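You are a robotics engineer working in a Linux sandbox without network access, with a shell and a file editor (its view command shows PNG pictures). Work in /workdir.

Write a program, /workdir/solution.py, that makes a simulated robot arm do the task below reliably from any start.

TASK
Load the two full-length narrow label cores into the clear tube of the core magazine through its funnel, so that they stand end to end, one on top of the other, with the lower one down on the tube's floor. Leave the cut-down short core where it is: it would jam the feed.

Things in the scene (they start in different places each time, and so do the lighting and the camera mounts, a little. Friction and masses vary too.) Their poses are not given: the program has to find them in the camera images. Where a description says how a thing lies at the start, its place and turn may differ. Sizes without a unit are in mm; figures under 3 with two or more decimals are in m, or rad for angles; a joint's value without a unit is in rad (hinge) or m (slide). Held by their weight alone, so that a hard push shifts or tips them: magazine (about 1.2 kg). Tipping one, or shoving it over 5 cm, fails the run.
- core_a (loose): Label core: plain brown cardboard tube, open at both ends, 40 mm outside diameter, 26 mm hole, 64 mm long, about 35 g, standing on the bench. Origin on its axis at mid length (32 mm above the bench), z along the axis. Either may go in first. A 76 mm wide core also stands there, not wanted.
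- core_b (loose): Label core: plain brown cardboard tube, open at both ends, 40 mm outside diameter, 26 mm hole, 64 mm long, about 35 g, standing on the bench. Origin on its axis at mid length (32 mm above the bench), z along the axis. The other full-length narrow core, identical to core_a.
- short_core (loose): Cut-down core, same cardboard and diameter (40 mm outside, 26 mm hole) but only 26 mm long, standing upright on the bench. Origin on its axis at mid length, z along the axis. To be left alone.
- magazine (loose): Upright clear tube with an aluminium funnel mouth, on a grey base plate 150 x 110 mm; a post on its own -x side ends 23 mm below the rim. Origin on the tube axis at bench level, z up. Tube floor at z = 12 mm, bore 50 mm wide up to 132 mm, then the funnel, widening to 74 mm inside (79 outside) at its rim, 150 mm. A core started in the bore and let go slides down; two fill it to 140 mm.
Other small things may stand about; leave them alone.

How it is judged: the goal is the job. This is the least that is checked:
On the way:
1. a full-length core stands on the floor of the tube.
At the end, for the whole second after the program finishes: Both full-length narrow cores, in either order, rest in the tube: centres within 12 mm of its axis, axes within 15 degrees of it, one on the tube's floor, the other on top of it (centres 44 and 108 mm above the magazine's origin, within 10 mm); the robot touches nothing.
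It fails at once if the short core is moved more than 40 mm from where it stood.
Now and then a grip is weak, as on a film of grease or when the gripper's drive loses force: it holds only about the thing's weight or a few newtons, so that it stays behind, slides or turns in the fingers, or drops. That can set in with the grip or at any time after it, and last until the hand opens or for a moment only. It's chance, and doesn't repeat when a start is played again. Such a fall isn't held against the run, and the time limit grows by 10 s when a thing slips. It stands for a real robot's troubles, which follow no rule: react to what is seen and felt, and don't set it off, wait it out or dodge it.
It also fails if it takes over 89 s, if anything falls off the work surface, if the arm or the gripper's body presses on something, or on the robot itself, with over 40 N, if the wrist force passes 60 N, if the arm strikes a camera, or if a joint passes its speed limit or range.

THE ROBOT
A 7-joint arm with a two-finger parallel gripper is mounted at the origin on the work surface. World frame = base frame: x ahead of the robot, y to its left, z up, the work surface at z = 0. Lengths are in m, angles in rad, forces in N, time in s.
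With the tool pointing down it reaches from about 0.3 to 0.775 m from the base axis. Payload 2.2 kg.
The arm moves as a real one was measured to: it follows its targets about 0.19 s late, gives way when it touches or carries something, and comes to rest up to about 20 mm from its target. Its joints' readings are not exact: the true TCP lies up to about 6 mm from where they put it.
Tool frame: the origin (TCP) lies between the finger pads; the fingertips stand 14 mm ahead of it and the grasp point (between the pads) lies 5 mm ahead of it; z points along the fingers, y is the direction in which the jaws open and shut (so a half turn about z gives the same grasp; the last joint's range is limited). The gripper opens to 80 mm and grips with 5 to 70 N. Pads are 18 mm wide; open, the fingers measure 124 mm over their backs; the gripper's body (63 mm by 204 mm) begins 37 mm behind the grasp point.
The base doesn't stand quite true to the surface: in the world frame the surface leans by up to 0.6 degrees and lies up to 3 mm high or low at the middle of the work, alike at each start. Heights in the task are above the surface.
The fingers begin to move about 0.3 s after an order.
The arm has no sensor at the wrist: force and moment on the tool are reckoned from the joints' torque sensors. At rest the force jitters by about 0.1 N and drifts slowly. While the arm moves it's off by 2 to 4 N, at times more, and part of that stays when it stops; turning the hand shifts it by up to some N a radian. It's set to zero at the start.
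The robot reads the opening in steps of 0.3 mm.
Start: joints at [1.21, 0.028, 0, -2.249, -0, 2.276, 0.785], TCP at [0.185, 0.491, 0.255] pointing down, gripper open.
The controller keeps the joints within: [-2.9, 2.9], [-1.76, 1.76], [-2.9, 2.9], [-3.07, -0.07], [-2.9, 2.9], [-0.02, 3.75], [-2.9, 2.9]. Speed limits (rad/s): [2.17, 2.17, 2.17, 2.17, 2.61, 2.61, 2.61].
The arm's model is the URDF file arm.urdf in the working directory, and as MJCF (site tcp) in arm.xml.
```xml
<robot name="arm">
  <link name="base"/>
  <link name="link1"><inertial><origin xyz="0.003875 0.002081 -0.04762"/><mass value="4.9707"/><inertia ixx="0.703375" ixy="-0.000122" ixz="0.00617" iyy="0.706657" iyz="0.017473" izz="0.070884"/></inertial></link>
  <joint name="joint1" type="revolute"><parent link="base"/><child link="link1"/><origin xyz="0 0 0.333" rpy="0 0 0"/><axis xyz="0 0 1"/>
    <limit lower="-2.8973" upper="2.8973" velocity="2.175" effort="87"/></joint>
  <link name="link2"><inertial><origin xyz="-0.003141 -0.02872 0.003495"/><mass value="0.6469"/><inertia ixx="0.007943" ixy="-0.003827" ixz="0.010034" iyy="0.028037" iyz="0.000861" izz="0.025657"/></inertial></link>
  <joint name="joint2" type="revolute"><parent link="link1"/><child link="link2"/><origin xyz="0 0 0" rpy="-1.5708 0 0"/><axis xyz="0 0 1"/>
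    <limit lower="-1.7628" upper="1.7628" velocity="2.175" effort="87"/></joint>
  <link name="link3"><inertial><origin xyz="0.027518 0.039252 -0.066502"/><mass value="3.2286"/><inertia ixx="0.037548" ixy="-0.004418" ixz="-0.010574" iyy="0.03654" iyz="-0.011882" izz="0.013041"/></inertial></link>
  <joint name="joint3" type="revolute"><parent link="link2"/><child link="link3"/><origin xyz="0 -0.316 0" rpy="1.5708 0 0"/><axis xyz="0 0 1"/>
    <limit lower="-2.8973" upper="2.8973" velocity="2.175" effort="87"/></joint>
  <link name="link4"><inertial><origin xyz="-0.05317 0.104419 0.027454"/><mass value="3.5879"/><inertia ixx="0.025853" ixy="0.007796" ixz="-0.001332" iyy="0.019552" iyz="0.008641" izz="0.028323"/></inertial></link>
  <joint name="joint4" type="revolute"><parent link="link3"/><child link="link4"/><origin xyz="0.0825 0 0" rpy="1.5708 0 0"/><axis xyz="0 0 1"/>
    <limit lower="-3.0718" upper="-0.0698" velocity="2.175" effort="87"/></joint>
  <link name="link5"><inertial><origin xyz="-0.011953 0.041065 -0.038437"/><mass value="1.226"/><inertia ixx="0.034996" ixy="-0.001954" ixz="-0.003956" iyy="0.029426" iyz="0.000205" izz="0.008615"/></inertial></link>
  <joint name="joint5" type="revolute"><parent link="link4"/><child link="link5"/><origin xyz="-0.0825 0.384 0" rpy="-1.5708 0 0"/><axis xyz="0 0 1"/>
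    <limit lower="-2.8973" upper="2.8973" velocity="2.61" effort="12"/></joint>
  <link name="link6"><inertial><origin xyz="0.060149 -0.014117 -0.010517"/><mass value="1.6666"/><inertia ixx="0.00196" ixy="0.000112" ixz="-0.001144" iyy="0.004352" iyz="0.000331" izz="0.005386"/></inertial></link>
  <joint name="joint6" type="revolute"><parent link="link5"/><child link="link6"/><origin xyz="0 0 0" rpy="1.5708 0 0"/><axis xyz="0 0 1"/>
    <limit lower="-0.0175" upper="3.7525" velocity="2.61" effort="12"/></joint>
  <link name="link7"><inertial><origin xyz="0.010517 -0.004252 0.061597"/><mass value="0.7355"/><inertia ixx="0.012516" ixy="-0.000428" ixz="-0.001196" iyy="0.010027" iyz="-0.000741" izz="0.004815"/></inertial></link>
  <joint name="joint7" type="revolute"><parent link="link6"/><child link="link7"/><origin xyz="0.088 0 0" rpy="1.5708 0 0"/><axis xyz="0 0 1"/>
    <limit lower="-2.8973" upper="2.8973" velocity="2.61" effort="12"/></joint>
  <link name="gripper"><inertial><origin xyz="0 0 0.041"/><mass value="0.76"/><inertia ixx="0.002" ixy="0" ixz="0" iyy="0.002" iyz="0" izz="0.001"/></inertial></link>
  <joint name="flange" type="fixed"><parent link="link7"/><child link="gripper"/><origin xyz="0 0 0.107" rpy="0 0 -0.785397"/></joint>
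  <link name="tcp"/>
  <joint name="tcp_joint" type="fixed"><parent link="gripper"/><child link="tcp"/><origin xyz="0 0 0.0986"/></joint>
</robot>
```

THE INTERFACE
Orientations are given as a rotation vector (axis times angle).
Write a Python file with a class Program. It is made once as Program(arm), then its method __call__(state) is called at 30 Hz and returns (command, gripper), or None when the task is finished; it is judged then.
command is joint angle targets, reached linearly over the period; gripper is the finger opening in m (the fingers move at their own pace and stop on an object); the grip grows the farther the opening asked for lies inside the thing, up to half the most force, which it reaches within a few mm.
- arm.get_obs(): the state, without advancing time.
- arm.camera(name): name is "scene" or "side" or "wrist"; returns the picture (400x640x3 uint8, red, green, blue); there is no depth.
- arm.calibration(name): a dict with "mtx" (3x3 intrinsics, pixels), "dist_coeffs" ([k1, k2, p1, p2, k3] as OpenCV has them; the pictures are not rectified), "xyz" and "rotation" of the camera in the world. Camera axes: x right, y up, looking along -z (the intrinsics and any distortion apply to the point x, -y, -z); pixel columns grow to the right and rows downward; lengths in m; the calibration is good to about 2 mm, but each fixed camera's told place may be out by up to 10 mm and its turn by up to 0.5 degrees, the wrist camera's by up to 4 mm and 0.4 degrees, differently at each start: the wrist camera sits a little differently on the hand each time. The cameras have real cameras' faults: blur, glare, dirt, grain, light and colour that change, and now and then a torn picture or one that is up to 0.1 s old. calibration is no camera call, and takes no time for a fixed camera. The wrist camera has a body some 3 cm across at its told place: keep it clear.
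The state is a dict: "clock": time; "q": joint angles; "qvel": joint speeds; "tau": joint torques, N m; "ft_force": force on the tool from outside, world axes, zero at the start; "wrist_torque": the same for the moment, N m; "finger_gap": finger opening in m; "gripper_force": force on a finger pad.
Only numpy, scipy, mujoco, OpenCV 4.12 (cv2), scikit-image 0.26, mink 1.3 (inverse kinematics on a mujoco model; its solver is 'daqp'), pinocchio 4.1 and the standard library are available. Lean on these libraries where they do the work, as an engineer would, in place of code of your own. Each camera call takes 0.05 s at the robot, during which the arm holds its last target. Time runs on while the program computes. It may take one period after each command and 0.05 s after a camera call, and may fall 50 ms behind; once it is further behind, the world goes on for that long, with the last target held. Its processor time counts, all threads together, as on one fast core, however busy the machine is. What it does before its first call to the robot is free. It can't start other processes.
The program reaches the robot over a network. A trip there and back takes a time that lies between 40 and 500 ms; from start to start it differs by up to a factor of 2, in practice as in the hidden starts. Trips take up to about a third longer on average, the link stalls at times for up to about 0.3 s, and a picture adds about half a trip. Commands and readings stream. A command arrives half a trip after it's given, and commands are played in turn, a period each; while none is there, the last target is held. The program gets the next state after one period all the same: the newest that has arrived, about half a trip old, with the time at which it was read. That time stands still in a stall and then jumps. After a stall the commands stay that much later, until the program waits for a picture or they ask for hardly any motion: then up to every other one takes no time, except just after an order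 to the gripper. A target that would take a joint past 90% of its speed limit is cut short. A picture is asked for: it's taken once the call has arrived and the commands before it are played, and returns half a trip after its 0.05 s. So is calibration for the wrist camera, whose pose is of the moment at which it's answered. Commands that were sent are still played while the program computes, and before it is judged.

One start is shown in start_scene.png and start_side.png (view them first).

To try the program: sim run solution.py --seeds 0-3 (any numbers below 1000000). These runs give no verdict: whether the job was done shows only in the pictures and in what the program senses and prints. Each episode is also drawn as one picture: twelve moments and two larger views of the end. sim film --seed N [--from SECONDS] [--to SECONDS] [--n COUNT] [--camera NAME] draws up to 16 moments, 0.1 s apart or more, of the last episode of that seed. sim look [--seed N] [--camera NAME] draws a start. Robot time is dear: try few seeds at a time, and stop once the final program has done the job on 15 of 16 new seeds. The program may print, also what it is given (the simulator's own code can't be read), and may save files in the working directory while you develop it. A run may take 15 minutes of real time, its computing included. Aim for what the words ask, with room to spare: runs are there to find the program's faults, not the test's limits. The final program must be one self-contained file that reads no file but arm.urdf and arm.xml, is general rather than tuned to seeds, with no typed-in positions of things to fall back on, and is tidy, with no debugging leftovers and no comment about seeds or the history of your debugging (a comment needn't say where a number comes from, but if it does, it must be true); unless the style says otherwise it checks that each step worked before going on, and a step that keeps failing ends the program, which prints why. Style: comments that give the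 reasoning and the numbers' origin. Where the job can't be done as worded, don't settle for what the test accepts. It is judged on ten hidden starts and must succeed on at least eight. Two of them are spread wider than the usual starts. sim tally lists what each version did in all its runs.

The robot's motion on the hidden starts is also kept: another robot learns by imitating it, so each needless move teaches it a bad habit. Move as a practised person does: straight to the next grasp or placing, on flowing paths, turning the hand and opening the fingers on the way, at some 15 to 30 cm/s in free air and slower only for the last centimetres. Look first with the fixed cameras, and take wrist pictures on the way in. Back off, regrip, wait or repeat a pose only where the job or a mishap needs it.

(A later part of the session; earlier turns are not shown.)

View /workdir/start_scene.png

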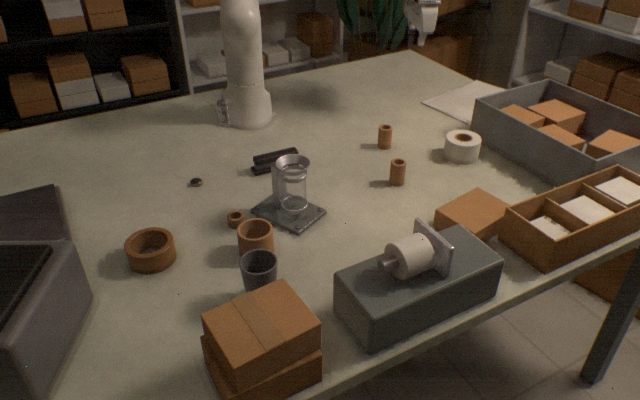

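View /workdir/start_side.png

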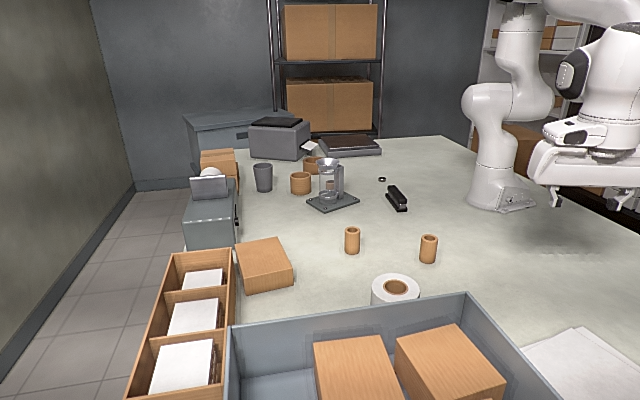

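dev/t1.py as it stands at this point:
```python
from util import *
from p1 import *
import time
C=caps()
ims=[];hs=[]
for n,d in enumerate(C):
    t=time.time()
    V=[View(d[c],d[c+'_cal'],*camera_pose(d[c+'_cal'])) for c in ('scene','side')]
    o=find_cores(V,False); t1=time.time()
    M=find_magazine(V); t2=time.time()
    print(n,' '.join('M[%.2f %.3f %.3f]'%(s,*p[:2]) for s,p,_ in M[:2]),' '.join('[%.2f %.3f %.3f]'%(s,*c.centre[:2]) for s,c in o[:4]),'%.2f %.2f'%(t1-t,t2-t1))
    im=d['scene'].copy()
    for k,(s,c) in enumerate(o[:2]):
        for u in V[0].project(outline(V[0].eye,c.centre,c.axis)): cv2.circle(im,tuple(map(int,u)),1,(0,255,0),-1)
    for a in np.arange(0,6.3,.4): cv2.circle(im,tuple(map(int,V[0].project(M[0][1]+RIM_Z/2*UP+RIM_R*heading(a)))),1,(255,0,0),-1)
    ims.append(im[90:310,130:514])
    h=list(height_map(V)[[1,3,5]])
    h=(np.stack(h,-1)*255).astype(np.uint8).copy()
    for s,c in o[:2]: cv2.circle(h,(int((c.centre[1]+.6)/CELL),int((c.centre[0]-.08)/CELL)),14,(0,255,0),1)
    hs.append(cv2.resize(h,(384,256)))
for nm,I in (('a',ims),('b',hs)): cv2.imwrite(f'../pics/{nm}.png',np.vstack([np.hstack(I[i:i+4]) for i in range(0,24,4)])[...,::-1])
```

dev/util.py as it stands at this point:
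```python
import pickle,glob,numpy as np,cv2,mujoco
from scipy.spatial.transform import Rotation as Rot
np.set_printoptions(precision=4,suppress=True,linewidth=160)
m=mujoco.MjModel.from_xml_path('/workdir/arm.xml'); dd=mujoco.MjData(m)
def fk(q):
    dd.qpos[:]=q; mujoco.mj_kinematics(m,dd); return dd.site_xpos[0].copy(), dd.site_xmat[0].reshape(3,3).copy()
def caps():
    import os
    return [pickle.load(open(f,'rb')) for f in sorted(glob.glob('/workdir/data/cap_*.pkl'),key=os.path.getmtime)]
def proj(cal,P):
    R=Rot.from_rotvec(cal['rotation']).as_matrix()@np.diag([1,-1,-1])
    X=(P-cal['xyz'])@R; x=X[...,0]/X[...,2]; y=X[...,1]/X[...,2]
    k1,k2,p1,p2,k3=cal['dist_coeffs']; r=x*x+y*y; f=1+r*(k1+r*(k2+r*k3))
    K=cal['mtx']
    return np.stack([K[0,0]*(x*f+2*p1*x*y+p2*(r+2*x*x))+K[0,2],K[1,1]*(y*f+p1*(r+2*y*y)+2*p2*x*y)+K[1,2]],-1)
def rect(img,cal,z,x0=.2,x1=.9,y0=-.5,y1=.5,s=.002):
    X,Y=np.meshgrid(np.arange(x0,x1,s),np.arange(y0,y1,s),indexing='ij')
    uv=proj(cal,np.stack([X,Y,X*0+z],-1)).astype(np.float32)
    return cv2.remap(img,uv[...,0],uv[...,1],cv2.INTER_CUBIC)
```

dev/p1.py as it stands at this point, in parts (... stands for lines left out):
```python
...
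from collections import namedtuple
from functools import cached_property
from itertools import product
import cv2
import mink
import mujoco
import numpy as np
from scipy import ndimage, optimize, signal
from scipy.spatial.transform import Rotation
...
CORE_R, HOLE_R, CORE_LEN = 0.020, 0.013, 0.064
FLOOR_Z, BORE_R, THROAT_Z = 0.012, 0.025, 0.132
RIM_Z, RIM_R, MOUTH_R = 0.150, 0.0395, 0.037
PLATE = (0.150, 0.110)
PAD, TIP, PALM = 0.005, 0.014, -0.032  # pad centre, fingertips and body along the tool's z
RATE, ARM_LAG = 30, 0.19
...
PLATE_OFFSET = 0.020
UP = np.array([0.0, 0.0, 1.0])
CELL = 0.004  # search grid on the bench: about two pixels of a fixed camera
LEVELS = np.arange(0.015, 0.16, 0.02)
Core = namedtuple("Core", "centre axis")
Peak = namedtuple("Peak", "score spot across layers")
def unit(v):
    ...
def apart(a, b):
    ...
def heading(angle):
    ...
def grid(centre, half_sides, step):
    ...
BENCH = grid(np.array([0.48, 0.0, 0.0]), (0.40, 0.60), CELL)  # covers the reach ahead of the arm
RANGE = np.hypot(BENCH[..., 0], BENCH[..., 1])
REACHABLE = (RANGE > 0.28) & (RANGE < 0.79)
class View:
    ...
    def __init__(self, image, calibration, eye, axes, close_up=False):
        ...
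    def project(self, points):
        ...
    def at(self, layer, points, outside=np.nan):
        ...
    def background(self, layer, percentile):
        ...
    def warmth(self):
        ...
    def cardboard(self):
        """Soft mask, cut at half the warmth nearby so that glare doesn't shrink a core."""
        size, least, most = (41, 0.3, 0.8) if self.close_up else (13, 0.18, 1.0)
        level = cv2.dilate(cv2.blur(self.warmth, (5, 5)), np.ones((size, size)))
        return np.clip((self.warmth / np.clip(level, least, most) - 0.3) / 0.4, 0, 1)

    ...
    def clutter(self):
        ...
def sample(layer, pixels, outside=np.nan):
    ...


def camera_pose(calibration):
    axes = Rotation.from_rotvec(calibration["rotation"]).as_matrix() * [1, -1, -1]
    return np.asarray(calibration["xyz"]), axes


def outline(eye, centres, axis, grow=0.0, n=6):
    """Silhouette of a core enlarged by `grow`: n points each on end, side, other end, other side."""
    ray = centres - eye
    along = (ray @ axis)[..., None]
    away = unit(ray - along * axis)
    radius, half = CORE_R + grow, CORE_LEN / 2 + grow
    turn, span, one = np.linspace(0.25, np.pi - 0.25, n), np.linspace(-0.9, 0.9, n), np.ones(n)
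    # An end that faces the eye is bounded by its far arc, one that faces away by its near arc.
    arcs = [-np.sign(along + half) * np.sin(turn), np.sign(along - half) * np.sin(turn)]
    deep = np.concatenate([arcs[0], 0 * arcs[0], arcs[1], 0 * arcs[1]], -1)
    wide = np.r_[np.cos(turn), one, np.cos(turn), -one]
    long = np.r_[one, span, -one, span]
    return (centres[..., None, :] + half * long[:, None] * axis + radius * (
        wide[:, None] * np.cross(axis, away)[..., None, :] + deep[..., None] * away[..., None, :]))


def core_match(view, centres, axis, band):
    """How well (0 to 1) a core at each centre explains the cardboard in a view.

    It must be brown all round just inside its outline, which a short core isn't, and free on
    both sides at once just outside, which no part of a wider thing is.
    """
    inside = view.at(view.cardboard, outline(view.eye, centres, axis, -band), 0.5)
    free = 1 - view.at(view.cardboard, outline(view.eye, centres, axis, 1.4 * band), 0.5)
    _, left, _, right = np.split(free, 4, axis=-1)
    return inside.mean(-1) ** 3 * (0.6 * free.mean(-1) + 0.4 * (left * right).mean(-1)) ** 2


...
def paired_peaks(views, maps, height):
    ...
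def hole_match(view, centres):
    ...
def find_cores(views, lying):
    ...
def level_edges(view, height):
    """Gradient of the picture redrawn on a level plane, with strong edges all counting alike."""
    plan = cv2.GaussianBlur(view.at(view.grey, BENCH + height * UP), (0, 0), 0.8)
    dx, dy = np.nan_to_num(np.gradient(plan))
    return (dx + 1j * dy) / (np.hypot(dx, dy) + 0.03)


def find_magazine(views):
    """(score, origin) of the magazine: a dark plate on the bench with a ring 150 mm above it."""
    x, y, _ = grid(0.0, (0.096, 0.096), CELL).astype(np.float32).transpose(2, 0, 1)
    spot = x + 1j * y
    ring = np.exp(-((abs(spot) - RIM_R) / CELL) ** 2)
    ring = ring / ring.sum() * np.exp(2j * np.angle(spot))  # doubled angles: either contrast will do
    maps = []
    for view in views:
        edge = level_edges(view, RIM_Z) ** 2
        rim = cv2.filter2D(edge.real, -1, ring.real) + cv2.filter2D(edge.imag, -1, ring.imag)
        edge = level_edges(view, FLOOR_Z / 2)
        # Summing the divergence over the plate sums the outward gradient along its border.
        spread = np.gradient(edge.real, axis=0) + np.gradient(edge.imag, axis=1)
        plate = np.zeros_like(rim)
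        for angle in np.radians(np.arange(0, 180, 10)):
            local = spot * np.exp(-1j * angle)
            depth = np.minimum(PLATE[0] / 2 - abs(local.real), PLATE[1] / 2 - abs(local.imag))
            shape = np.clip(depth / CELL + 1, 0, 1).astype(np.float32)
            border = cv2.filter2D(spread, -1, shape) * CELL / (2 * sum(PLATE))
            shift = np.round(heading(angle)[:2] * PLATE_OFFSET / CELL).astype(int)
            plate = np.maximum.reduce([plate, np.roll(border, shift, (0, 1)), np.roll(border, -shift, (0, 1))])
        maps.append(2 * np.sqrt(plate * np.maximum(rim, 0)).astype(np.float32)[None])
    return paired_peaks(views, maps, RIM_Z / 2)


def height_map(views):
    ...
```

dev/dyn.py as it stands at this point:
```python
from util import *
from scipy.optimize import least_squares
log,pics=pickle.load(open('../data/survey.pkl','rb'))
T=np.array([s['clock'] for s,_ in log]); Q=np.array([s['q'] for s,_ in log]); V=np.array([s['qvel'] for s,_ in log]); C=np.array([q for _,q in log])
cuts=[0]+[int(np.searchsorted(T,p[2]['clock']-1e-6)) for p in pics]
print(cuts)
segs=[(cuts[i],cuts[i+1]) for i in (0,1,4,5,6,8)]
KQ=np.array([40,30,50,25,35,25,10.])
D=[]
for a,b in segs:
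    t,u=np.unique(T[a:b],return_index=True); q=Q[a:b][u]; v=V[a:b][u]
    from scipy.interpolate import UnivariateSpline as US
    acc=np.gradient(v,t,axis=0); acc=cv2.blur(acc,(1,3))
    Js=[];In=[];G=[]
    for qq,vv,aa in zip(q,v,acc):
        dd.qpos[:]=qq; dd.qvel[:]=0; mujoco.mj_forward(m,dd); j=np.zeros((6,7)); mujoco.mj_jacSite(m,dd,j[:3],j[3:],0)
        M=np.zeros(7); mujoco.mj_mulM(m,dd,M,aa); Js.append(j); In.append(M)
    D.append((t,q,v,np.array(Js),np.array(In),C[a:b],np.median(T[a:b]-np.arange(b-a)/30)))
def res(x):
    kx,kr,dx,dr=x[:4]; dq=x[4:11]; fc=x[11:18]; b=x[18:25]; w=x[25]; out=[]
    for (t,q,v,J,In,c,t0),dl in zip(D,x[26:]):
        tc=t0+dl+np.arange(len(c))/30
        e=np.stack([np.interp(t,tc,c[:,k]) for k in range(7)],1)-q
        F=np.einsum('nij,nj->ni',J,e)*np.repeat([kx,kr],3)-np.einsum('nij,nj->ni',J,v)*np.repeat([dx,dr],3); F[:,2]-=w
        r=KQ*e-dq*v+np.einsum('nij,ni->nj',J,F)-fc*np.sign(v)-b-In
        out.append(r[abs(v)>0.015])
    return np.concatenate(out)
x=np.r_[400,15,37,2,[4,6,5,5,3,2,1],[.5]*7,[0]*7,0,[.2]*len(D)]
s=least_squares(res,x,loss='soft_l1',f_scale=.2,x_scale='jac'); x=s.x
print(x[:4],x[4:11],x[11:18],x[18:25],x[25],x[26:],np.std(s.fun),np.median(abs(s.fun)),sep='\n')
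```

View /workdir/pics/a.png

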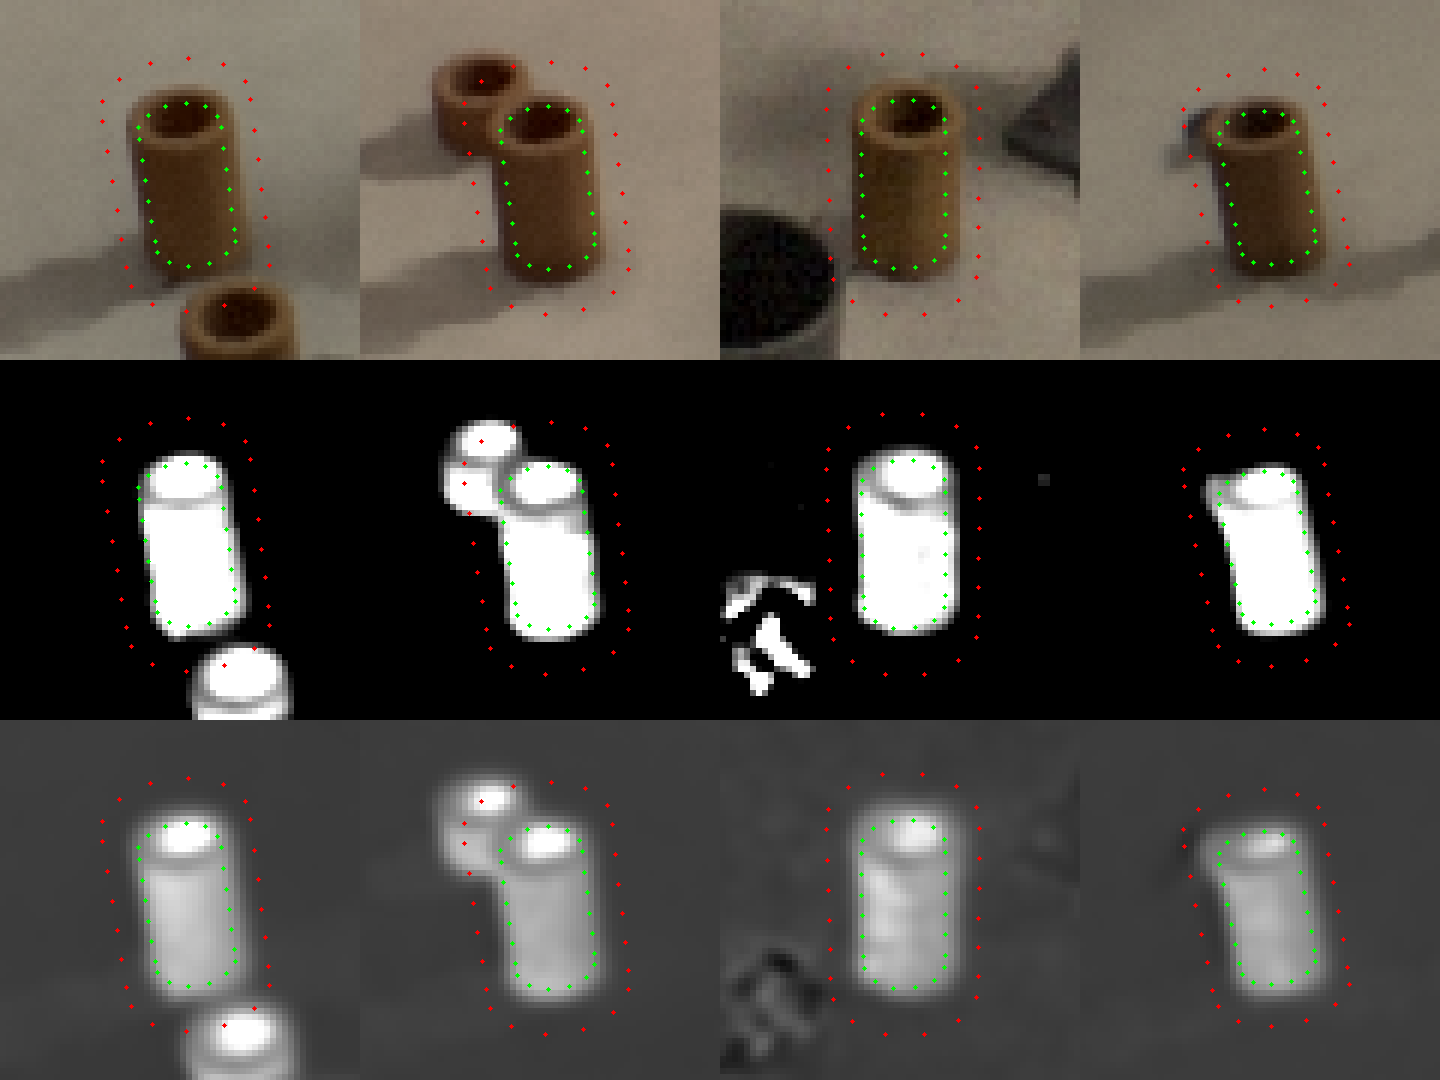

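```bash
cd /workdir/dev; python - <<'E'
s=open('p1.py').read()
s=s.replace('(41, 0.3, 0.8) if self.close_up else (13, 0.18, 1.0)','(41, 0.25, 0.7) if self.close_up else (13, 0.18, 0.7)')
s=s.replace('''    plan = cv2.GaussianBlur(view.at(view.grey, BENCH + height * UP), (0, 0), 0.8)
    dx, dy = np.nan_to_num(np.gradient(plan))
    return (dx + 1j * dy) / (np.hypot(dx, dy) + 0.03)''','''    pixels = view.project(BENCH + height * UP)
    dx, dy = np.nan_to_num(np.gradient(cv2.GaussianBlur(sample(view.grey, pixels), (0, 0), 0.8)))
    not_cardboard = 1 - 0.7 * sample(cv2.dilate(view.cardboard, np.ones((3, 3))), pixels, 0.0)
    return not_cardboard * (dx + 1j * dy) / (np.hypot(dx, dy) + 0.03)''')
open('p1.py','w').write(s)
E
OMP_NUM_THREADS=1 python t1.py
cat > p2.py <<'E'


# ---------------------------------------------------------------------------- wrist camera

def fit_curves(view, curves, strength, start, spread, searches):
    """Fit parameters so that curves(parameters), shaped [curve, point, xyz], lie on edges.

    Each round seeks the strongest edge across the curves, up to so many pixels away, by
    strength(pixels along the normals). `spread` is each parameter's prior uncertainty.
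    Returns the parameters and the share of the points in the picture that found an edge.
    """
    values = np.array(start, float)
    for search in searches:
        pixels = view.project(curves(values)).astype(float)
        normal = unit(np.gradient(pixels, axis=1))[..., ::-1] * [1, -1]
        normal *= np.sign(np.sum(normal * (pixels - pixels.mean((0, 1))), -1, keepdims=True))
        steps = np.arange(-search - 1, search + 1.1, 0.5)
        profile = strength(pixels[:, :, None] + steps[:, None] * normal[:, :, None])
        seen = np.isfinite(profile).all(-1)
        profile = np.nan_to_num(profile[..., 2:-2]) * (1 - 0.5 * (steps[2:-2] / search) ** 2)
        shift, weight = steps[2:-2][profile.argmax(-1)], np.clip(profile.max(-1) - 1, 0, 1) * seen
        edges = pixels + shift[..., None] * normal

        def misses(scaled):
            return np.sum((view.project(curves(start + scaled * spread)) - edges) * normal, -1)

        scaled = optimize.least_squares(
            lambda x: np.r_[(weight * misses(x)).ravel(), 2 * x], (values - start) / spread,
            jac=lambda x: optimize.approx_fprime(x, lambda y: np.r_[(weight * misses(y)).ravel(), 2 * y], 1e-3),
            loss="soft_l1", f_scale=1.0, max_nfev=6).x
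        values = start + scaled * spread
    return values, np.sum((abs(misses(scaled)) < 2.5) & (weight > 0.3)) / max(seen.sum(), seen.size / 3)


def fit_core(view, core, shift, lean):
    """Refine a core on its silhouette; shift and lean (rad) say how far off it may be."""
    tips = np.linalg.svd(core.axis[None])[2][1:]  # the two directions in which the axis can lean

    def posed(values):
        return Core(core.centre + values[:3], unit(core.axis + values[3:] @ tips))

    def falling_warmth(pixels):
        return -np.gradient(sample(view.warmth, pixels), 0.5, axis=-1) / 0.012

    values, share = fit_curves(view, lambda values: outline(view.eye, *posed(values), n=16).reshape(4, -1, 3),
                               falling_warmth, np.zeros(5), np.r_[[shift] * 3, lean, lean], (16, 8, 4))
    return share, posed(values)


def best_core(view, options):
    """(score, Core) of the best among (centres, axis) options."""
    scores = [core_match(view, centres, axis, 0.003) for centres, axis in options]
    best = int(np.argmax([score.max() for score in scores]))
    centres, axis = options[best]
    return scores[best].max(), Core(centres[scores[best].argmax()], axis)


def see_core(view, guess):
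    """The full-length core on the bench within 5 cm of a guess, or None."""
    centres = grid(guess.centre, (0.05, 0.05), 0.0025).reshape(-1, 3)
    score, core = best_core(view, [(centres, guess.axis)])
    share, core = fit_core(view, core, 0.005, 0.01)
    print("see_core", round(score, 2), round(share, 2), core.centre.round(4), ((core.centre - guess.centre) * 1000).round(1))
    return core if score > 0.4 and share > 0.5 else None


def see_held_core(view, pads, hand, expected):
    """The core between the pads, its axis toward its free end, or None.

    It can only have slid along its axis or across the pads, or turned about the jaws' axis.
    """
    options = []
    for turn in np.radians(np.arange(-60, 61, 6)):
        axis = Rotation.from_rotvec(turn * hand[:, 1]).apply(expected)
        slides = grid(np.array([0.022, 0, 0]), (0.018, 0.009), 0.003).reshape(-1, 3)
        centres = pads + slides[:, :1] * axis + slides[:, 1:2] * np.cross(hand[:, 1], axis)
        options.append((np.vstack([centres + aside * hand[:, 1] for aside in (-0.003, 0, 0.003)]), axis))
    score, core = best_core(view, options)
    share, core = fit_core(view, core, 0.004, 0.08)
    print("see_held", round(score, 2), round(share, 2), ((core.centre - pads) @ hand * 1000).round(1), (core.axis @ hand).round(3))
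    return core if share > 0.5 else None


def see_funnel(view, guess):
    """The magazine's origin from its funnel, within 3 cm of a guess, or None."""
    turn = np.radians(np.arange(0, 360, 5))
    ring = np.stack([np.cos(turn), np.sin(turn), 0 * turn], -1)
    circles = np.array([RIM_R * ring + RIM_Z * UP, MOUTH_R * ring + RIM_Z * UP, BORE_R * ring + THROAT_Z * UP])
    hidden = cv2.dilate(view.cardboard, np.ones((11, 11))) > 0.5
    dy, dx = np.gradient(cv2.GaussianBlur(view.grey, (0, 0), 1.5))
    slope = np.where(hidden, 0, (dx + 1j * dy) / (np.hypot(dx, dy) + 0.01)).astype(np.complex64)
    origins = np.vstack([grid(guess + dz * UP, (0.03, 0.03), 0.0015).reshape(-1, 3) for dz in (-0.007, 0, 0.007)])
    pixels = view.project(origins[:, None, None] + circles[:, ::2])
    tangent = unit(np.gradient(view.project(guess + circles[:, ::2]), axis=1))
    across = (sample(slope.real.copy(), pixels, 0.0) * tangent[..., 1] - sample(slope.imag.copy(), pixels, 0.0) * tangent[..., 0])
    score = (across ** 2).mean((1, 2))
    start = origins[score.argmax()]
    grey = np.where(hidden, np.nan, view.grey)

    def contrast(pixels):
        return abs(np.gradient(sample(grey, pixels), 0.5, axis=-1)) / 0.008

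    origin, share = fit_curves(view, lambda origin: origin + circles, contrast, start, np.full(3, 0.004), (4, 3))
    print("see_funnel", score.max().round(2), round(share, 2), origin.round(4), ((origin - guess) * 1000).round(1), ((origin - start) * 1000).round(1))
    return origin if share > 0.3 else None
E
cat p1.py p2.py > v.py; cat > t2.py <<'E'
from util import *
from v import *
import time
log,pics=pickle.load(open('../data/survey.pkl','rb'))
ims=[]
for k,g in ((0,(.49,.208)),(1,(.49,.208)),(2,(.49,.208)),(5,(.44,-.33)),(3,None),(4,None)):
    c,im,st,cal,_=pics[k]; t=time.time(); v=View(im,cal,*camera_pose(cal),True); im=im.copy()
    if g:
        r=see_core(v,Core(np.r_[g,.032],UP))
        if r:
            for u in v.project(outline(v.eye,*r,n=12)): cv2.circle(im,tuple(map(int,u)),1,(0,255,0),-1)
    else:
        r=see_funnel(v,np.array([.543,.061,0]))
        if r is not None:
          for R_,z in ((RIM_R,RIM_Z),(MOUTH_R,RIM_Z),(BORE_R,THROAT_Z)):
            for a in np.arange(0,6.3,.1): cv2.circle(im,tuple(map(int,v.project(r+z*UP+R_*heading(a)))),1,(255,0,0),-1)
    print(time.time()-t); ims.append(im)
cv2.imwrite('../pics/a.png',np.vstack([np.hstack(ims[i:i+2]) for i in range(0,6,2)])[...,::-1])
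E
OMP_NUM_THREADS=1 python t2.py
```

View /workdir/pics/a.png

```text
0 M[1.59 0.486 -0.063] M[0.94 0.765 -0.048] [1.73 0.609 0.188] [0.99 0.460 -0.304] [0.37 0.453 -0.451] [0.27 0.441 0.187] 0.10 0.27
1 M[1.36 0.622 0.087] M[1.03 0.580 0.126] [1.67 0.431 -0.108] [1.00 0.563 0.442] [0.34 0.525 -0.473] [0.17 0.496 -0.440] 0.09 0.29
2 M[1.59 0.580 0.044] M[0.98 0.491 -0.187] [0.82 0.536 -0.232] [0.81 0.654 -0.251] [0.28 0.541 -0.410] [0.23 0.458 0.202] 0.09 0.28
3 M[1.67 0.582 -0.082] M[1.13 0.555 -0.273] [1.46 0.446 -0.168] [1.13 0.611 -0.264] [0.33 0.454 -0.445] [0.21 0.416 0.231] 0.09 0.28
4 M[1.14 0.611 0.061] M[0.83 0.760 0.089] [1.51 0.491 0.221] [0.47 0.532 -0.236] [0.33 0.432 -0.405] [0.24 0.605 0.248] 0.10 0.31
5 M[1.51 0.578 -0.157] M[0.89 0.547 -0.272] [0.99 0.503 0.267] [0.87 0.546 -0.303] [0.35 0.459 -0.476] [0.11 0.580 0.292] 0.10 0.29
6 M[1.46 0.681 0.014] M[0.82 0.743 -0.035] [1.66 0.509 -0.230] [0.97 0.652 -0.136] [0.29 0.471 -0.459] [0.23 0.604 0.331] 0.09 0.29
7 M[1.73 0.666 0.017] M[0.83 0.457 -0.594] [1.67 0.623 0.199] [1.57 0.497 0.326] [0.26 0.411 -0.217] [0.23 0.500 -0.442] 0.10 0.27
8 M[1.39 0.693 -0.014] M[0.88 0.644 0.056] [1.14 0.486 -0.383] [0.97 0.519 0.361] [0.22 0.462 0.243] [0.22 0.594 -0.416] 0.08 0.28
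9 M[1.68 0.709 -0.037] M[0.89 0.596 -0.245] [1.57 0.576 0.286] [0.78 0.371 -0.256] [0.25 0.517 -0.371] [0.20 0.604 -0.229] 0.08 0.26
10 M[1.70 0.615 0.038] M[1.01 0.551 -0.254] [1.79 0.408 -0.124] [1.54 0.589 0.181] [0.28 0.513 -0.438] [0.17 0.336 -0.056] 0.08 0.26
11 M[1.77 0.434 -0.126] M[0.94 0.383 -0.163] [1.33 0.586 -0.253] [1.08 0.540 -0.345] [0.31 0.479 -0.458] [0.12 0.532 -0.448] 0.08 0.27
12 M[1.21 0.616 0.060] M[1.05 0.765 -0.078] [1.08 0.502 0.238] [0.81 0.552 -0.220] [0.32 0.551 -0.434] [0.16 0.510 -0.475] 0.08 0.26
13 M[1.88 0.470 0.032] M[0.59 0.552 0.304] [1.69 0.524 0.169] [1.03 0.500 -0.365] [0.29 0.502 -0.443] [0.24 0.625 0.335] 0.08 0.29
14 M[1.66 0.543 0.061] M[1.02 0.548 -0.248] [1.71 0.578 -0.213] [1.30 0.491 0.209] [0.29 0.611 -0.434] [0.24 0.429 0.282] 0.09 0.28
15 M[1.66 0.614 -0.008] M[1.13 0.539 -0.101] [1.76 0.557 0.291] [0.81 0.616 -0.232] [0.30 0.478 0.232] [0.30 0.476 -0.440] 0.08 0.27
16 M[1.46 0.586 0.011] M[0.80 0.501 -0.136] [0.98 0.440 0.128] [0.98 0.551 -0.140] [0.25 0.635 -0.261] [0.09 0.600 -0.392] 0.08 0.28
17 M[1.82 0.634 0.005] M[0.82 0.737 -0.191] [1.73 0.393 0.233] [0.96 0.584 -0.128] [0.23 0.562 -0.443] [0.15 0.688 -0.216] 0.08 0.27
18 M[1.54 0.433 0.083] M[0.80 0.724 -0.245] [1.42 0.562 0.328] [1.26 0.509 -0.238] [0.28 0.426 -0.424] [0.22 0.609 0.241] 0.09 0.27
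19 M[1.61 0.603 -0.046] M[1.13 0.662 0.288] [1.14 0.410 -0.355] [1.10 0.689 -0.176] [0.24 0.464 -0.396] [0.24 0.624 0.298] 0.09 0.27
20 M[1.69 0.644 -0.003] M[0.92 0.594 0.018] [1.47 0.418 -0.158] [0.55 0.496 0.296] [0.29 0.474 -0.438] [0.20 0.644 -0.269] 0.08 0.29
21 M[1.75 0.668 -0.083] M[0.94 0.610 -0.077] [1.58 0.408 -0.358] [1.38 0.596 0.236] [0.32 0.513 -0.474] [0.24 0.419 0.187] 0.09 0.29
22 M[1.59 0.543 -0.015] M[0.92 0.540 -0.264] [1.24 0.601 0.315] [0.94 0.500 0.356] [0.27 0.488 -0.450] [0.25 0.555 -0.257] 0.11 0.28
23 M[1.53 0.691 0.023] M[0.92 0.584 -0.270] [1.47 0.488 0.316] [1.45 0.512 0.221] [0.28 0.541 -0.443] [0.22 0.571 -0.244] 0.10 0.27
see_core 0.99 1.0 [0.494  0.2061 0.031 ] [ 4.  -1.9 -1. ]
0.09092974662780762
see_core 0.99 1.0 [0.4937 0.2076 0.032 ] [ 3.7 -0.4 -0. ]
0.06060051918029785
see_core 0.68 0.96 [0.4934 0.2081 0.0345] [3.4 0.1 2.5]
0.06066489219665527
see_core 0.03 0.56 [ 0.4513 -0.2551 -0.0097] [ 11.3  74.9 -41.7]
0.0638284683227539
see_funnel 0.28 0.98 [ 0.5439  0.0611 -0.0024] [ 0.9  0.1 -2.4] [-0.6  0.1 -2.4]
0.15561795234680176
see_funnel 0.25 0.93 [ 0.5439  0.0628 -0.0016] [ 0.9  1.8 -1.6] [-0.6  0.3 -1.6]
0.10530328750610352
```

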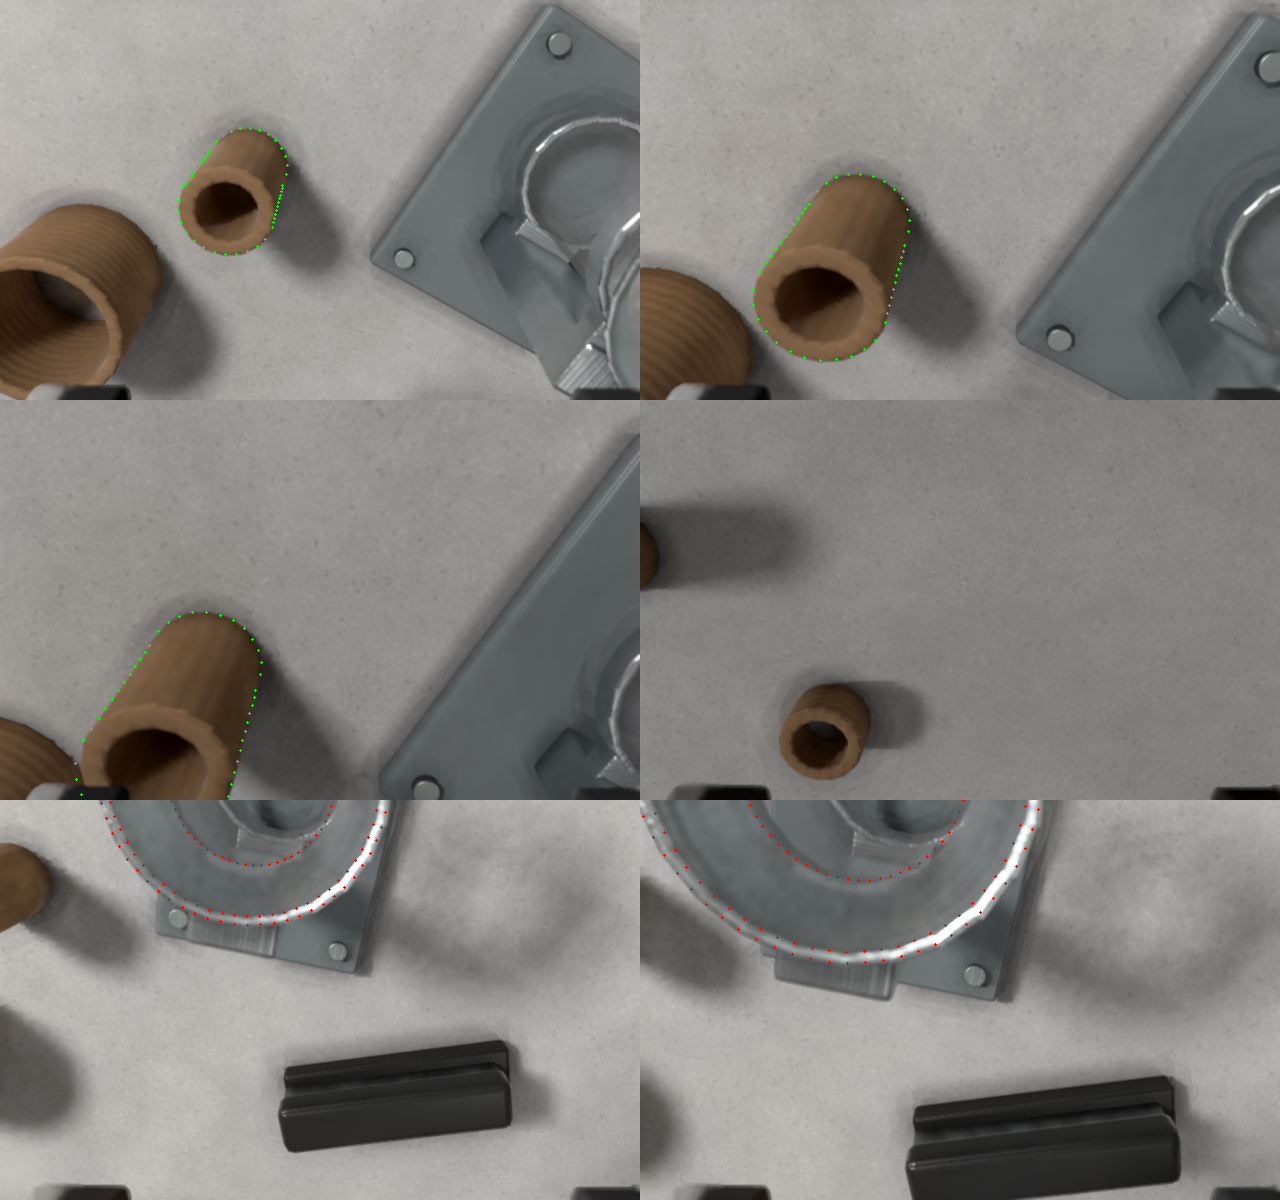

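```bash
cd /workdir/dev; python - <<'E'
s=open('p1.py').read()
a=s.index('def outline('); b=s.index('def core_match')
s=s[:a]+'''def outline(eye, centres, axis, grow=0.0, n=6):
    """Silhouette of a core enlarged by `grow`: n points each on end, side, other end, other side."""
    radius, half = CORE_R + grow, CORE_LEN / 2 + grow
    along = ((centres - eye) @ axis)[..., None]
    away = centres - eye - along * axis
    graze = -np.arcsin(np.minimum(radius / np.linalg.norm(away, axis=-1, keepdims=True), 0.99))
    span = np.linspace(-1, 1, n) * (1 - 1 / n)

    def arc(faces_eye):
        """An end that faces the eye is bounded by its far arc, any other by its near arc."""
        middle = np.where(faces_eye, np.pi / 2, -np.pi / 2)
        return middle + span * abs(middle - graze)

    turn = np.concatenate([arc(along + half < 0), graze + 0 * span,
                           arc(along - half > 0), np.pi - graze + 0 * span], -1)[..., None]
    long = np.r_[np.ones(n), span, -np.ones(n), span][:, None]
    away = unit(away)[..., None, :]
    return centres[..., None, :] + half * long * axis + radius * (
        np.cos(turn) * np.cross(axis, away) + np.sin(turn) * away)


'''+s[b:]
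s=s.replace('''    not_cardboard = 1 - 0.7 * sample(cv2.dilate(view.cardboard, np.ones((3, 3))), pixels, 0.0)
    return not_cardboard * (dx + 1j * dy)''','''    return (dx + 1j * dy)''')
s=s.replace('''        edge = level_edges(view, FLOOR_Z / 2)
''','''        brown = view.at(cv2.dilate(view.cardboard, np.ones((3, 3))), BENCH + FLOOR_Z / 2 * UP, 0.0)
        edge = level_edges(view, FLOOR_Z / 2) * (1 - brown)
''')
open('p1.py','w').write(s)
E
cat > p3.py <<'E'


# ---------------------------------------------------------------------------- the hand

# A hand pose is [x, y, z, yaw, tilt]. The jaws' axis is always level; yaw is the heading of the
# camera's side, and a positive tilt swings the fingers toward that side.
OPEN, SHUT = 0.070, 0.030  # 15 mm of play a side; 10 mm inside the core gives the full grip
FREE_SPEED, NEAR_SPEED, TURN_SPEED = 0.28, 0.07, 1.3
GRIP_DEPTH = 0.013  # pad centre from the core's end: whole pads on it, 42 mm of it left to insert
LOOK_Z = 0.180  # fingertips above the funnel's height, and a core 5 cm off still in the picture
HOVER = 0.032  # core's end over the rim: clear even if it has slid out to the fingertips (22 mm)
CONTACT = 10.0  # N; the force estimate wanders by up to 4 N in free motion


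def hand_axes(yaw, tilt):
    return Rotation.from_euler("ZXY", [yaw, np.pi, tilt]).as_matrix()


def hand_points():
    """Points on the fingers, the body and the camera in the tool frame, from the task's sizes."""
    fingers = [(x, side * (OPEN / 2 + y), z) for x in (-0.009, 0.009) for side in (-1, 1)
               for y, z in ((0, TIP), (0.010, TIP), (0.016, 0), (0.022, -0.015))]
    body = [(x, y, z) for x in (-0.032, 0, 0.032) for y in np.linspace(-0.102, 0.102, 13)
            for z in (PALM, PALM - 0.03, PALM - 0.06)]
    camera = [(0.077 + x, y, -0.079 + z) for x, y, z in product((-0.015, 0.015), repeat=3)]
    return np.array(fingers + body + camera)


HAND = hand_points()


class Kinematics:
    def __init__(self):
        model = mujoco.MjModel.from_xml_path("arm.xml")
        self.solver, self.reader = mink.Configuration(model), mink.Configuration(model)
        self.reach = mink.FrameTask("tcp", "site", 1.0, 0.5, lm_damping=1e-2)
        # The spare freedom goes to keeping the elbow up (joint 3 at zero).
        self.elbow = mink.PostureTask(model, [0, 0, 0.02, 0, 0, 0, 0])
        self.elbow.set_target(np.zeros(7))
        self.limits = [mink.ConfigurationLimit(model, min_distance_from_limits=0.08)]

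    def forward(self, joints):
        self.reader.update(joints)
        frame = self.reader.get_transform_frame_to_world("tcp", "site")
        return frame.translation(), frame.rotation().as_matrix()

    def inverse(self, pose, joints, rounds=2):
        turn = mink.SO3.from_matrix(hand_axes(*pose[3:]))
        self.reach.set_target(mink.SE3.from_rotation_and_translation(turn, pose[:3]))
        self.solver.update(joints)
        for _ in range(rounds):
            step = mink.solve_ik(self.solver, [self.reach, self.elbow], 1.0, "daqp", 1e-5, limits=self.limits)
            self.solver.integrate_inplace(step, 1.0)
        return self.solver.q.copy()


def smooth_path(start, legs):
    """Poses, one a period, along straight (pose, speed) legs; averaging rounds corners and ends."""
    poses, times = [start], [0.0]
    for pose, speed in legs:
        change = pose - poses[-1]
        times.append(times[-1] + max(np.linalg.norm(change[:3]) / speed, np.linalg.norm(change[3:]) / TURN_SPEED, 1e-3))
        poses.append(pose)
    window = signal.windows.hann(14)[1:-1]
    clock = np.arange(1 - len(window), times[-1] * RATE + len(window)) / RATE
    return np.stack([np.convolve(np.interp(clock, times, values), window / window.sum(), "valid")
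                     for values in np.transpose(poses)], -1)


def at_height(pose, z):
    return np.r_[pose[:2], z, pose[3:]]


def bearing(point):
    return np.arctan2(point[1], point[0])


class Failure(Exception):
    """A step that can't be made to work."""


# ---------------------------------------------------------------------------- the program

class Program:
    def __init__(self, arm):
        self.arm, self.kinematics = arm, Kinematics()
        self.opening = OPEN
        self.steps = self.task()

    def __call__(self, state):
        self.state = state
        try:
            next(self.steps)
        except StopIteration:
            return None
        except Failure as reason:
            print("Stopped:", reason)
            return None
        return self.joints, self.opening

    # ---- sensing

    def hand(self):
        return self.kinematics.forward(self.state["q"])

    def holding(self):
        return abs(self.state["finger_gap"] - 2 * CORE_R) < 0.004

    def calibrate(self):
        """Read the wrist camera's place on the hand, timing the network's round trip meanwhile."""
        asked = self.arm.get_obs()["clock"]
        self.lens = self.arm.calibration("wrist")
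        self.state = self.arm.get_obs()
        self.trip = np.clip(self.state["clock"] - asked, 0.04, 0.5)
        (place, axes), (eye, eye_axes) = self.hand(), camera_pose(self.lens)
        self.mount = (eye - place) @ axes, axes.T @ eye_axes
        self.joints = np.array(self.state["q"])
        self.pose = np.r_[place, bearing(axes[:, 0]), 0.0]
        self.bias = np.zeros(3)

    def fixed_views(self):
        calibrations = {name: self.arm.calibration(name) for name in ("scene", "side")}
        return [View(self.arm.camera(name), cal, *camera_pose(cal)) for name, cal in calibrations.items()]

    def wrist_view(self):
        image = self.arm.camera("wrist")
        self.state = self.arm.get_obs()  # as old as the picture: both have come half a trip
        place, axes = self.hand()
        return View(image, self.lens, place + axes @ self.mount[0], axes @ self.mount[1], close_up=True)

    def look(self):
        """Let the lagging arm arrive, take a wrist picture, and learn how far short it stopped."""
        yield from self.wait(ARM_LAG)
        view = self.wrist_view()
        place, _ = self.hand()
        self.bias += self.pose[:3] - place
        self.pose = np.r_[place, self.pose[3:]]
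        return view

    # ---- motion

    def wait(self, seconds, until=lambda: False):
        for _ in range(round(seconds * RATE)):
            if until():
                return True
            yield
        return until()

    def move(self, legs, fine=lambda: True, steer=False):
        """Follow the legs for as long as fine() holds; returns whether the end was reached.

        Joint friction leaves the hand some mm beside its path. With `steer`, each reading is
        compared with the target then in effect, and the sideways miss is taken out.
        """
        sent, seen = [], self.state["clock"]
        for pose in smooth_path(self.pose, legs):
            if not fine():
                return False
            now = self.state["clock"]
            if steer and sent and now > seen:
                target = sent[max(len(sent) - round((self.trip + ARM_LAG) * RATE), 0)]
                self.bias[:2] += 0.12 * (target[:2] - self.hand()[0][:2] - self.bias[:2])
            seen = now
            sent.append(pose[:3] + self.bias)
            self.pose = pose
            self.joints = self.kinematics.inverse(np.r_[sent[-1], pose[3:]], self.joints)
            yield
        return True

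    def untouched(self):
        """A test for move(): no force has come up since now."""
        before = np.array(self.state["ft_force"])
        return lambda: np.linalg.norm(self.state["ft_force"] - before) < CONTACT

    def travel(self, goal, rise_to, cross_at, fine=lambda: True):
        """Straight up to `rise_to`, then on to `goal`, passing the magazine no lower than `cross_at`."""
        start = at_height(self.pose, max(self.pose[2], rise_to))
        legs, way = [(start, FREE_SPEED)], goal - start
        shares = np.linspace(0, 1, 21)
        close = shares[apart(start + shares[:, None] * way, self.magazine.take([0, 1, 2, 0, 0])) < 0.12]
        for share in close[[0, -1]] if len(close) else []:
            point = start + share * way
            legs.append((at_height(point, max(point[2], cross_at)), FREE_SPEED))
        return (yield from self.move(legs + [(goal, FREE_SPEED)], fine))

    # ---- planning

    def crowding(self, poses, core):
        """For each hand pose, how deep it gets among things other than `core`: 0 is clear."""
        points = np.array([pose[:3] + HAND @ hand_axes(*pose[3:]).T for pose in poses])
        others = ndimage.gaussian_filter(self.occupied * (apart(BENCH, core) > 0.045), (0, 2, 2))
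        index = [(points[..., 2] - 0.008 - LEVELS[0]) / (LEVELS[1] - LEVELS[0]),
                 *np.moveaxis((points - BENCH[0, 0])[..., :2] / CELL, -1, 0)]
        touch = ndimage.map_coordinates(others, index, order=1, mode="nearest") * (points[..., 2] < LEVELS[-1] + 0.02)
        # The clear magazine hardly shows there; its post reaches about 6 cm from the tube's axis.
        magazine = np.clip((0.09 - apart(points, self.magazine)) / 0.03, 0, None) * (points[..., 2] < RIM_Z + 0.005)
        return touch.max(1) + 2 * touch.mean(1) + 2 * magazine.max(1)

    def choose_grasp(self, core):
        """The hand pose on a core that keeps clearest of its neighbours with least wrist turn."""
        wrist = self.pose[3] - bearing(self.pose)
        pads = core.centre + (CORE_LEN / 2 - GRIP_DEPTH) * UP
        turns = np.arange(-1.8, 3.3, 0.1)  # from the arm's plane; 0.3 rad inside joint 7's range
        poses = [np.r_[pads + PAD * UP, bearing(pads) + turn, 0.0] for turn in turns]
        cost = self.crowding(poses, core.centre) + 0.2 * abs(turns - wrist)
        print("grasp turn %.1f cost %.2f" % (turns[cost.argmin()], cost.min()))
        return poses[cost.argmin()]

    # ---- steps

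    def pick(self, guess):
        """Look at the core that should be at `guess`, and grip it. Returns it as seen, or None."""
        grasp = self.choose_grasp(guess)
        yield from self.travel(at_height(grasp, LOOK_Z), LOOK_Z, LOOK_Z + 0.025)
        core = see_core((yield from self.look()), guess)
        if core is None:
            return None
        grasp[:3] += core.centre - guess.centre
        legs = [(at_height(grasp, CORE_LEN + TIP + 0.03), 0.2), (at_height(grasp, grasp[2] + 0.015), 0.15), (grasp, NEAR_SPEED)]
        if not (yield from self.move(legs, self.untouched(), steer=True)):
            return None
        self.opening = SHUT
        yield from self.wait(2.5, lambda: self.state["finger_gap"] < 2 * CORE_R + 0.004 and self.state["gripper_force"] > 10)
        print("gripped", self.state["clock"], self.state["finger_gap"], self.state["gripper_force"], ((self.hand()[0] - grasp[:3]) * 1000).round(1))
        return core if self.holding() else None

    def insert(self):
        """Carry the held core to the funnel, start it in the bore and let go."""
        drop = PAD + CORE_LEN - GRIP_DEPTH
        yaw = self.pose[3] - bearing(self.pose) + bearing(self.magazine)
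        hover = np.r_[self.magazine + (RIM_Z + HOVER + drop) * UP, yaw, 0.0]
        if not (yield from self.travel(hover, 0.125 + drop, hover[2], self.holding)):
            return False
        view = yield from self.look()
        place, axes = self.hand()
        core, funnel = see_held_core(view, place + PAD * axes[:, 2], axes, axes[:, 2]), see_funnel(view, self.magazine)
        if core is None or funnel is None:
            return False
        self.magazine = funnel
        lean = np.arctan2(core.axis @ heading(yaw), -core.axis[2])
        end = Rotation.from_rotvec(-lean * axes[:, 1]).apply(core.centre + CORE_LEN / 2 * core.axis - place)
        release = np.r_[(funnel - end)[:2], funnel[2] + RIM_Z + 0.006 + TIP, yaw, self.pose[4] - lean]
        above = at_height(release, funnel[2] + RIM_Z + 0.008 - end[2])
        if not (yield from self.move([(above, 0.1), (release, NEAR_SPEED)], self.untouched(), steer=True)):
            return False
        self.opening = OPEN
        yield from self.wait(2.5, lambda: self.state["finger_gap"] > 0.055)
        print("released", self.state["clock"], ((self.hand()[0] - release[:3]) * 1000).round(1))
        self.wrist_view()
        return True

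    def task(self):
        self.calibrate()
        views = self.fixed_views()
        self.magazine = find_magazine(views)[0][1] * [1, 1, 0]
        self.occupied = height_map(views)
        cores = [core for _, core in find_cores(views, False)[:2]]
        cores.sort(key=lambda core: apart(core.centre, self.pose[:3]) - apart(core.centre, self.magazine))
        for core in cores:
            if not (yield from self.pick(core)):
                raise Failure("pick")
            if not (yield from self.insert()):
                raise Failure("insert")
        yield from self.move([(at_height(self.pose, 0.23), FREE_SPEED)])
        yield from self.look()
E
cat > wrap.py <<'E'


import pickle as _pk, time as _tm
class _Arm:
    def __init__(s, arm, rec): s.a, s.rec = arm, rec
    def get_obs(s): return s.a.get_obs()
    def calibration(s, n):
        c = s.a.calibration(n); s.rec['cal'][n] = c; return c
    def camera(s, n):
        im = s.a.camera(n); s.rec['pics'].append((n, im, s.a.get_obs(), len(s.rec['log']))); return im
_Base = Program
class Program(_Base):
    def __init__(s, arm):
        s.rec = dict(cal={}, pics=[], log=[]); super().__init__(_Arm(arm, s.rec))
    def __call__(s, st):
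        t = _tm.process_time()
        try:
            out = super().__call__(st)
        except Exception:
            import traceback; print(traceback.format_exc()); out = None
        if out is None:
            key = '%06d' % (int(abs(s.rec['cal']['scene']['xyz'][0]) * 1e8) % 1000000)
            s.rec['mount'] = s.mount; s.rec['trip'] = s.trip
            _pk.dump(s.rec, open('data/run_%s.pkl' % key, 'wb')); print('key', key, 'trip %.2f' % s.trip)
            return None
        out = s.meddle(st, out)
        s.rec['log'].append((st, out[0].copy(), out[1], s.pose.copy(), s.bias.copy(), _tm.process_time() - t))
        return out
    def meddle(s, st, out): return out
E
cat p1.py p2.py p3.py > v.py; cat v.py wrap.py > trial.py; OMP_NUM_THREADS=1 python t2.py; OMP_NUM_THREADS=1 python t1.py | cut -c1-50 | paste - - ; cd ..; sim run dev/trial.py --seeds 0
```

```text
see_core 0.99 1.0 [0.4926 0.2062 0.0278] [ 2.6 -1.8 -4.2]
0.07662320137023926
see_core 0.96 1.0 [0.4921 0.2078 0.0296] [ 2.1 -0.2 -2.4]
0.06426739692687988
see_core 0.71 0.96 [0.492  0.2082 0.0314] [ 2.   0.2 -0.6]
0.06173586845397949
see_core 0.02 0.17 [ 0.4697 -0.2868  0.0312] [29.7 43.2 -0.8]
0.05834364891052246
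see_funnel 0.28 0.98 [ 0.5439  0.0611 -0.0024] [ 0.9  0.1 -2.4] [-0.6  0.1 -2.4]
0.1254286766052246
see_funnel 0.25 0.93 [ 0.5439  0.0628 -0.0016] [ 0.9  1.8 -1.6] [-0.6  0.3 -1.6]
0.11640095710754395
0 M[1.71 0.489 -0.064] M[0.64 0.764 -0.100] [1.74 	1 M[1.52 0.622 0.087] M[1.16 0.578 0.125] [1.70 0.
2 M[1.69 0.580 0.042] M[1.01 0.492 -0.184] [0.82 0	3 M[1.73 0.582 -0.082] M[1.12 0.557 -0.272] [1.47 
4 M[1.30 0.609 0.062] M[0.89 0.625 0.475] [1.51 0.	5 M[1.67 0.578 -0.157] M[1.05 0.536 -0.115] [0.99 
6 M[1.47 0.681 0.014] M[0.68 0.096 0.600] [1.67 0.	7 M[1.76 0.666 0.018] M[0.87 0.618 0.490] [1.68 0.
8 M[1.40 0.693 -0.014] M[0.61 0.504 0.392] [1.17 0	9 M[1.68 0.709 -0.037] M[0.92 0.724 -0.260] [1.59 
10 M[1.84 0.615 0.038] M[1.03 0.552 -0.250] [1.79 	11 M[1.77 0.434 -0.126] M[0.98 0.491 -0.079] [1.34
12 M[1.54 0.615 0.061] M[1.05 0.765 -0.078] [1.09 	13 M[1.86 0.470 0.032] M[0.64 0.552 0.304] [1.69 0
14 M[1.64 0.543 0.061] M[0.58 0.232 0.600] [1.72 0	15 M[1.66 0.614 -0.008] M[1.24 0.540 -0.101] [1.77
16 M[1.58 0.586 0.011] M[0.65 0.416 -0.600] [0.98 	17 M[1.90 0.634 0.005] M[1.00 0.578 -0.158] [1.74 
18 M[1.54 0.433 0.083] M[0.64 0.784 0.096] [1.42 0	19 M[1.78 0.600 -0.046] M[0.95 0.542 -0.106] [1.17
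20 M[1.77 0.643 -0.002] M[1.05 0.595 0.018] [1.48 	21 M[1.92 0.667 -0.086] M[1.12 0.586 -0.071] [1.60
22 M[1.94 0.542 -0.016] M[0.99 0.550 -0.095] [1.28	23 M[1.54 0.692 0.026] M[0.62 0.268 -0.568] [1.50 
seed 0: ran (21.3 s, 0.45 s of it while the program computed)
  peaks (forces smoothed over 0.04 s; joint_speed as a share of its limit): {'wrist_N': 2.62, 'joint_speed': 0.37}
  printed:
    grasp turn 0.0 cost 0.26
    see_core 0.42 0.95 [0.5762 0.4275 0.0268] [ 12.9 -14.1  -5.2]
    gripped 5.075 0.038528 35.00325838336721 [5.  0.3 5.1]
    see_held 0.58 0.88 [-4.1  2.  21.9] [-0.126 -0.008  0.992]
    see_funnel 0.26 0.92 [0.6242 0.0764 0.    ] [  2.5 -11.1   0. ] [-0.5 -0.6  0. ]
    released 9.8417 [-8.  -1.6  6.2]
    grasp turn -0.3 cost 0.10
    see_core 0.97 1.0 [ 0.4305 -0.1156  0.0296] [-1.9 -5.9 -2.4]
    gripped 14.1333 0.039431 35.05379172245739 [ 1.8 -0.3  5.4]
    see_held 0.62 0.93 [-0.4  1.1 27.7] [-0.071  0.011  0.997]
    see_funnel 0.19 0.85 [ 0.6233  0.0745 -0.0051] [-1.  -1.9 -5.2] [ 0.5 -0.4  1.8]
    released 18.575 [-3.  -0.6  4.2]
    key 104340 trip 0.07
seed 0 drawn, picture: /workdir/pics/film_26_0.png
1 run
```

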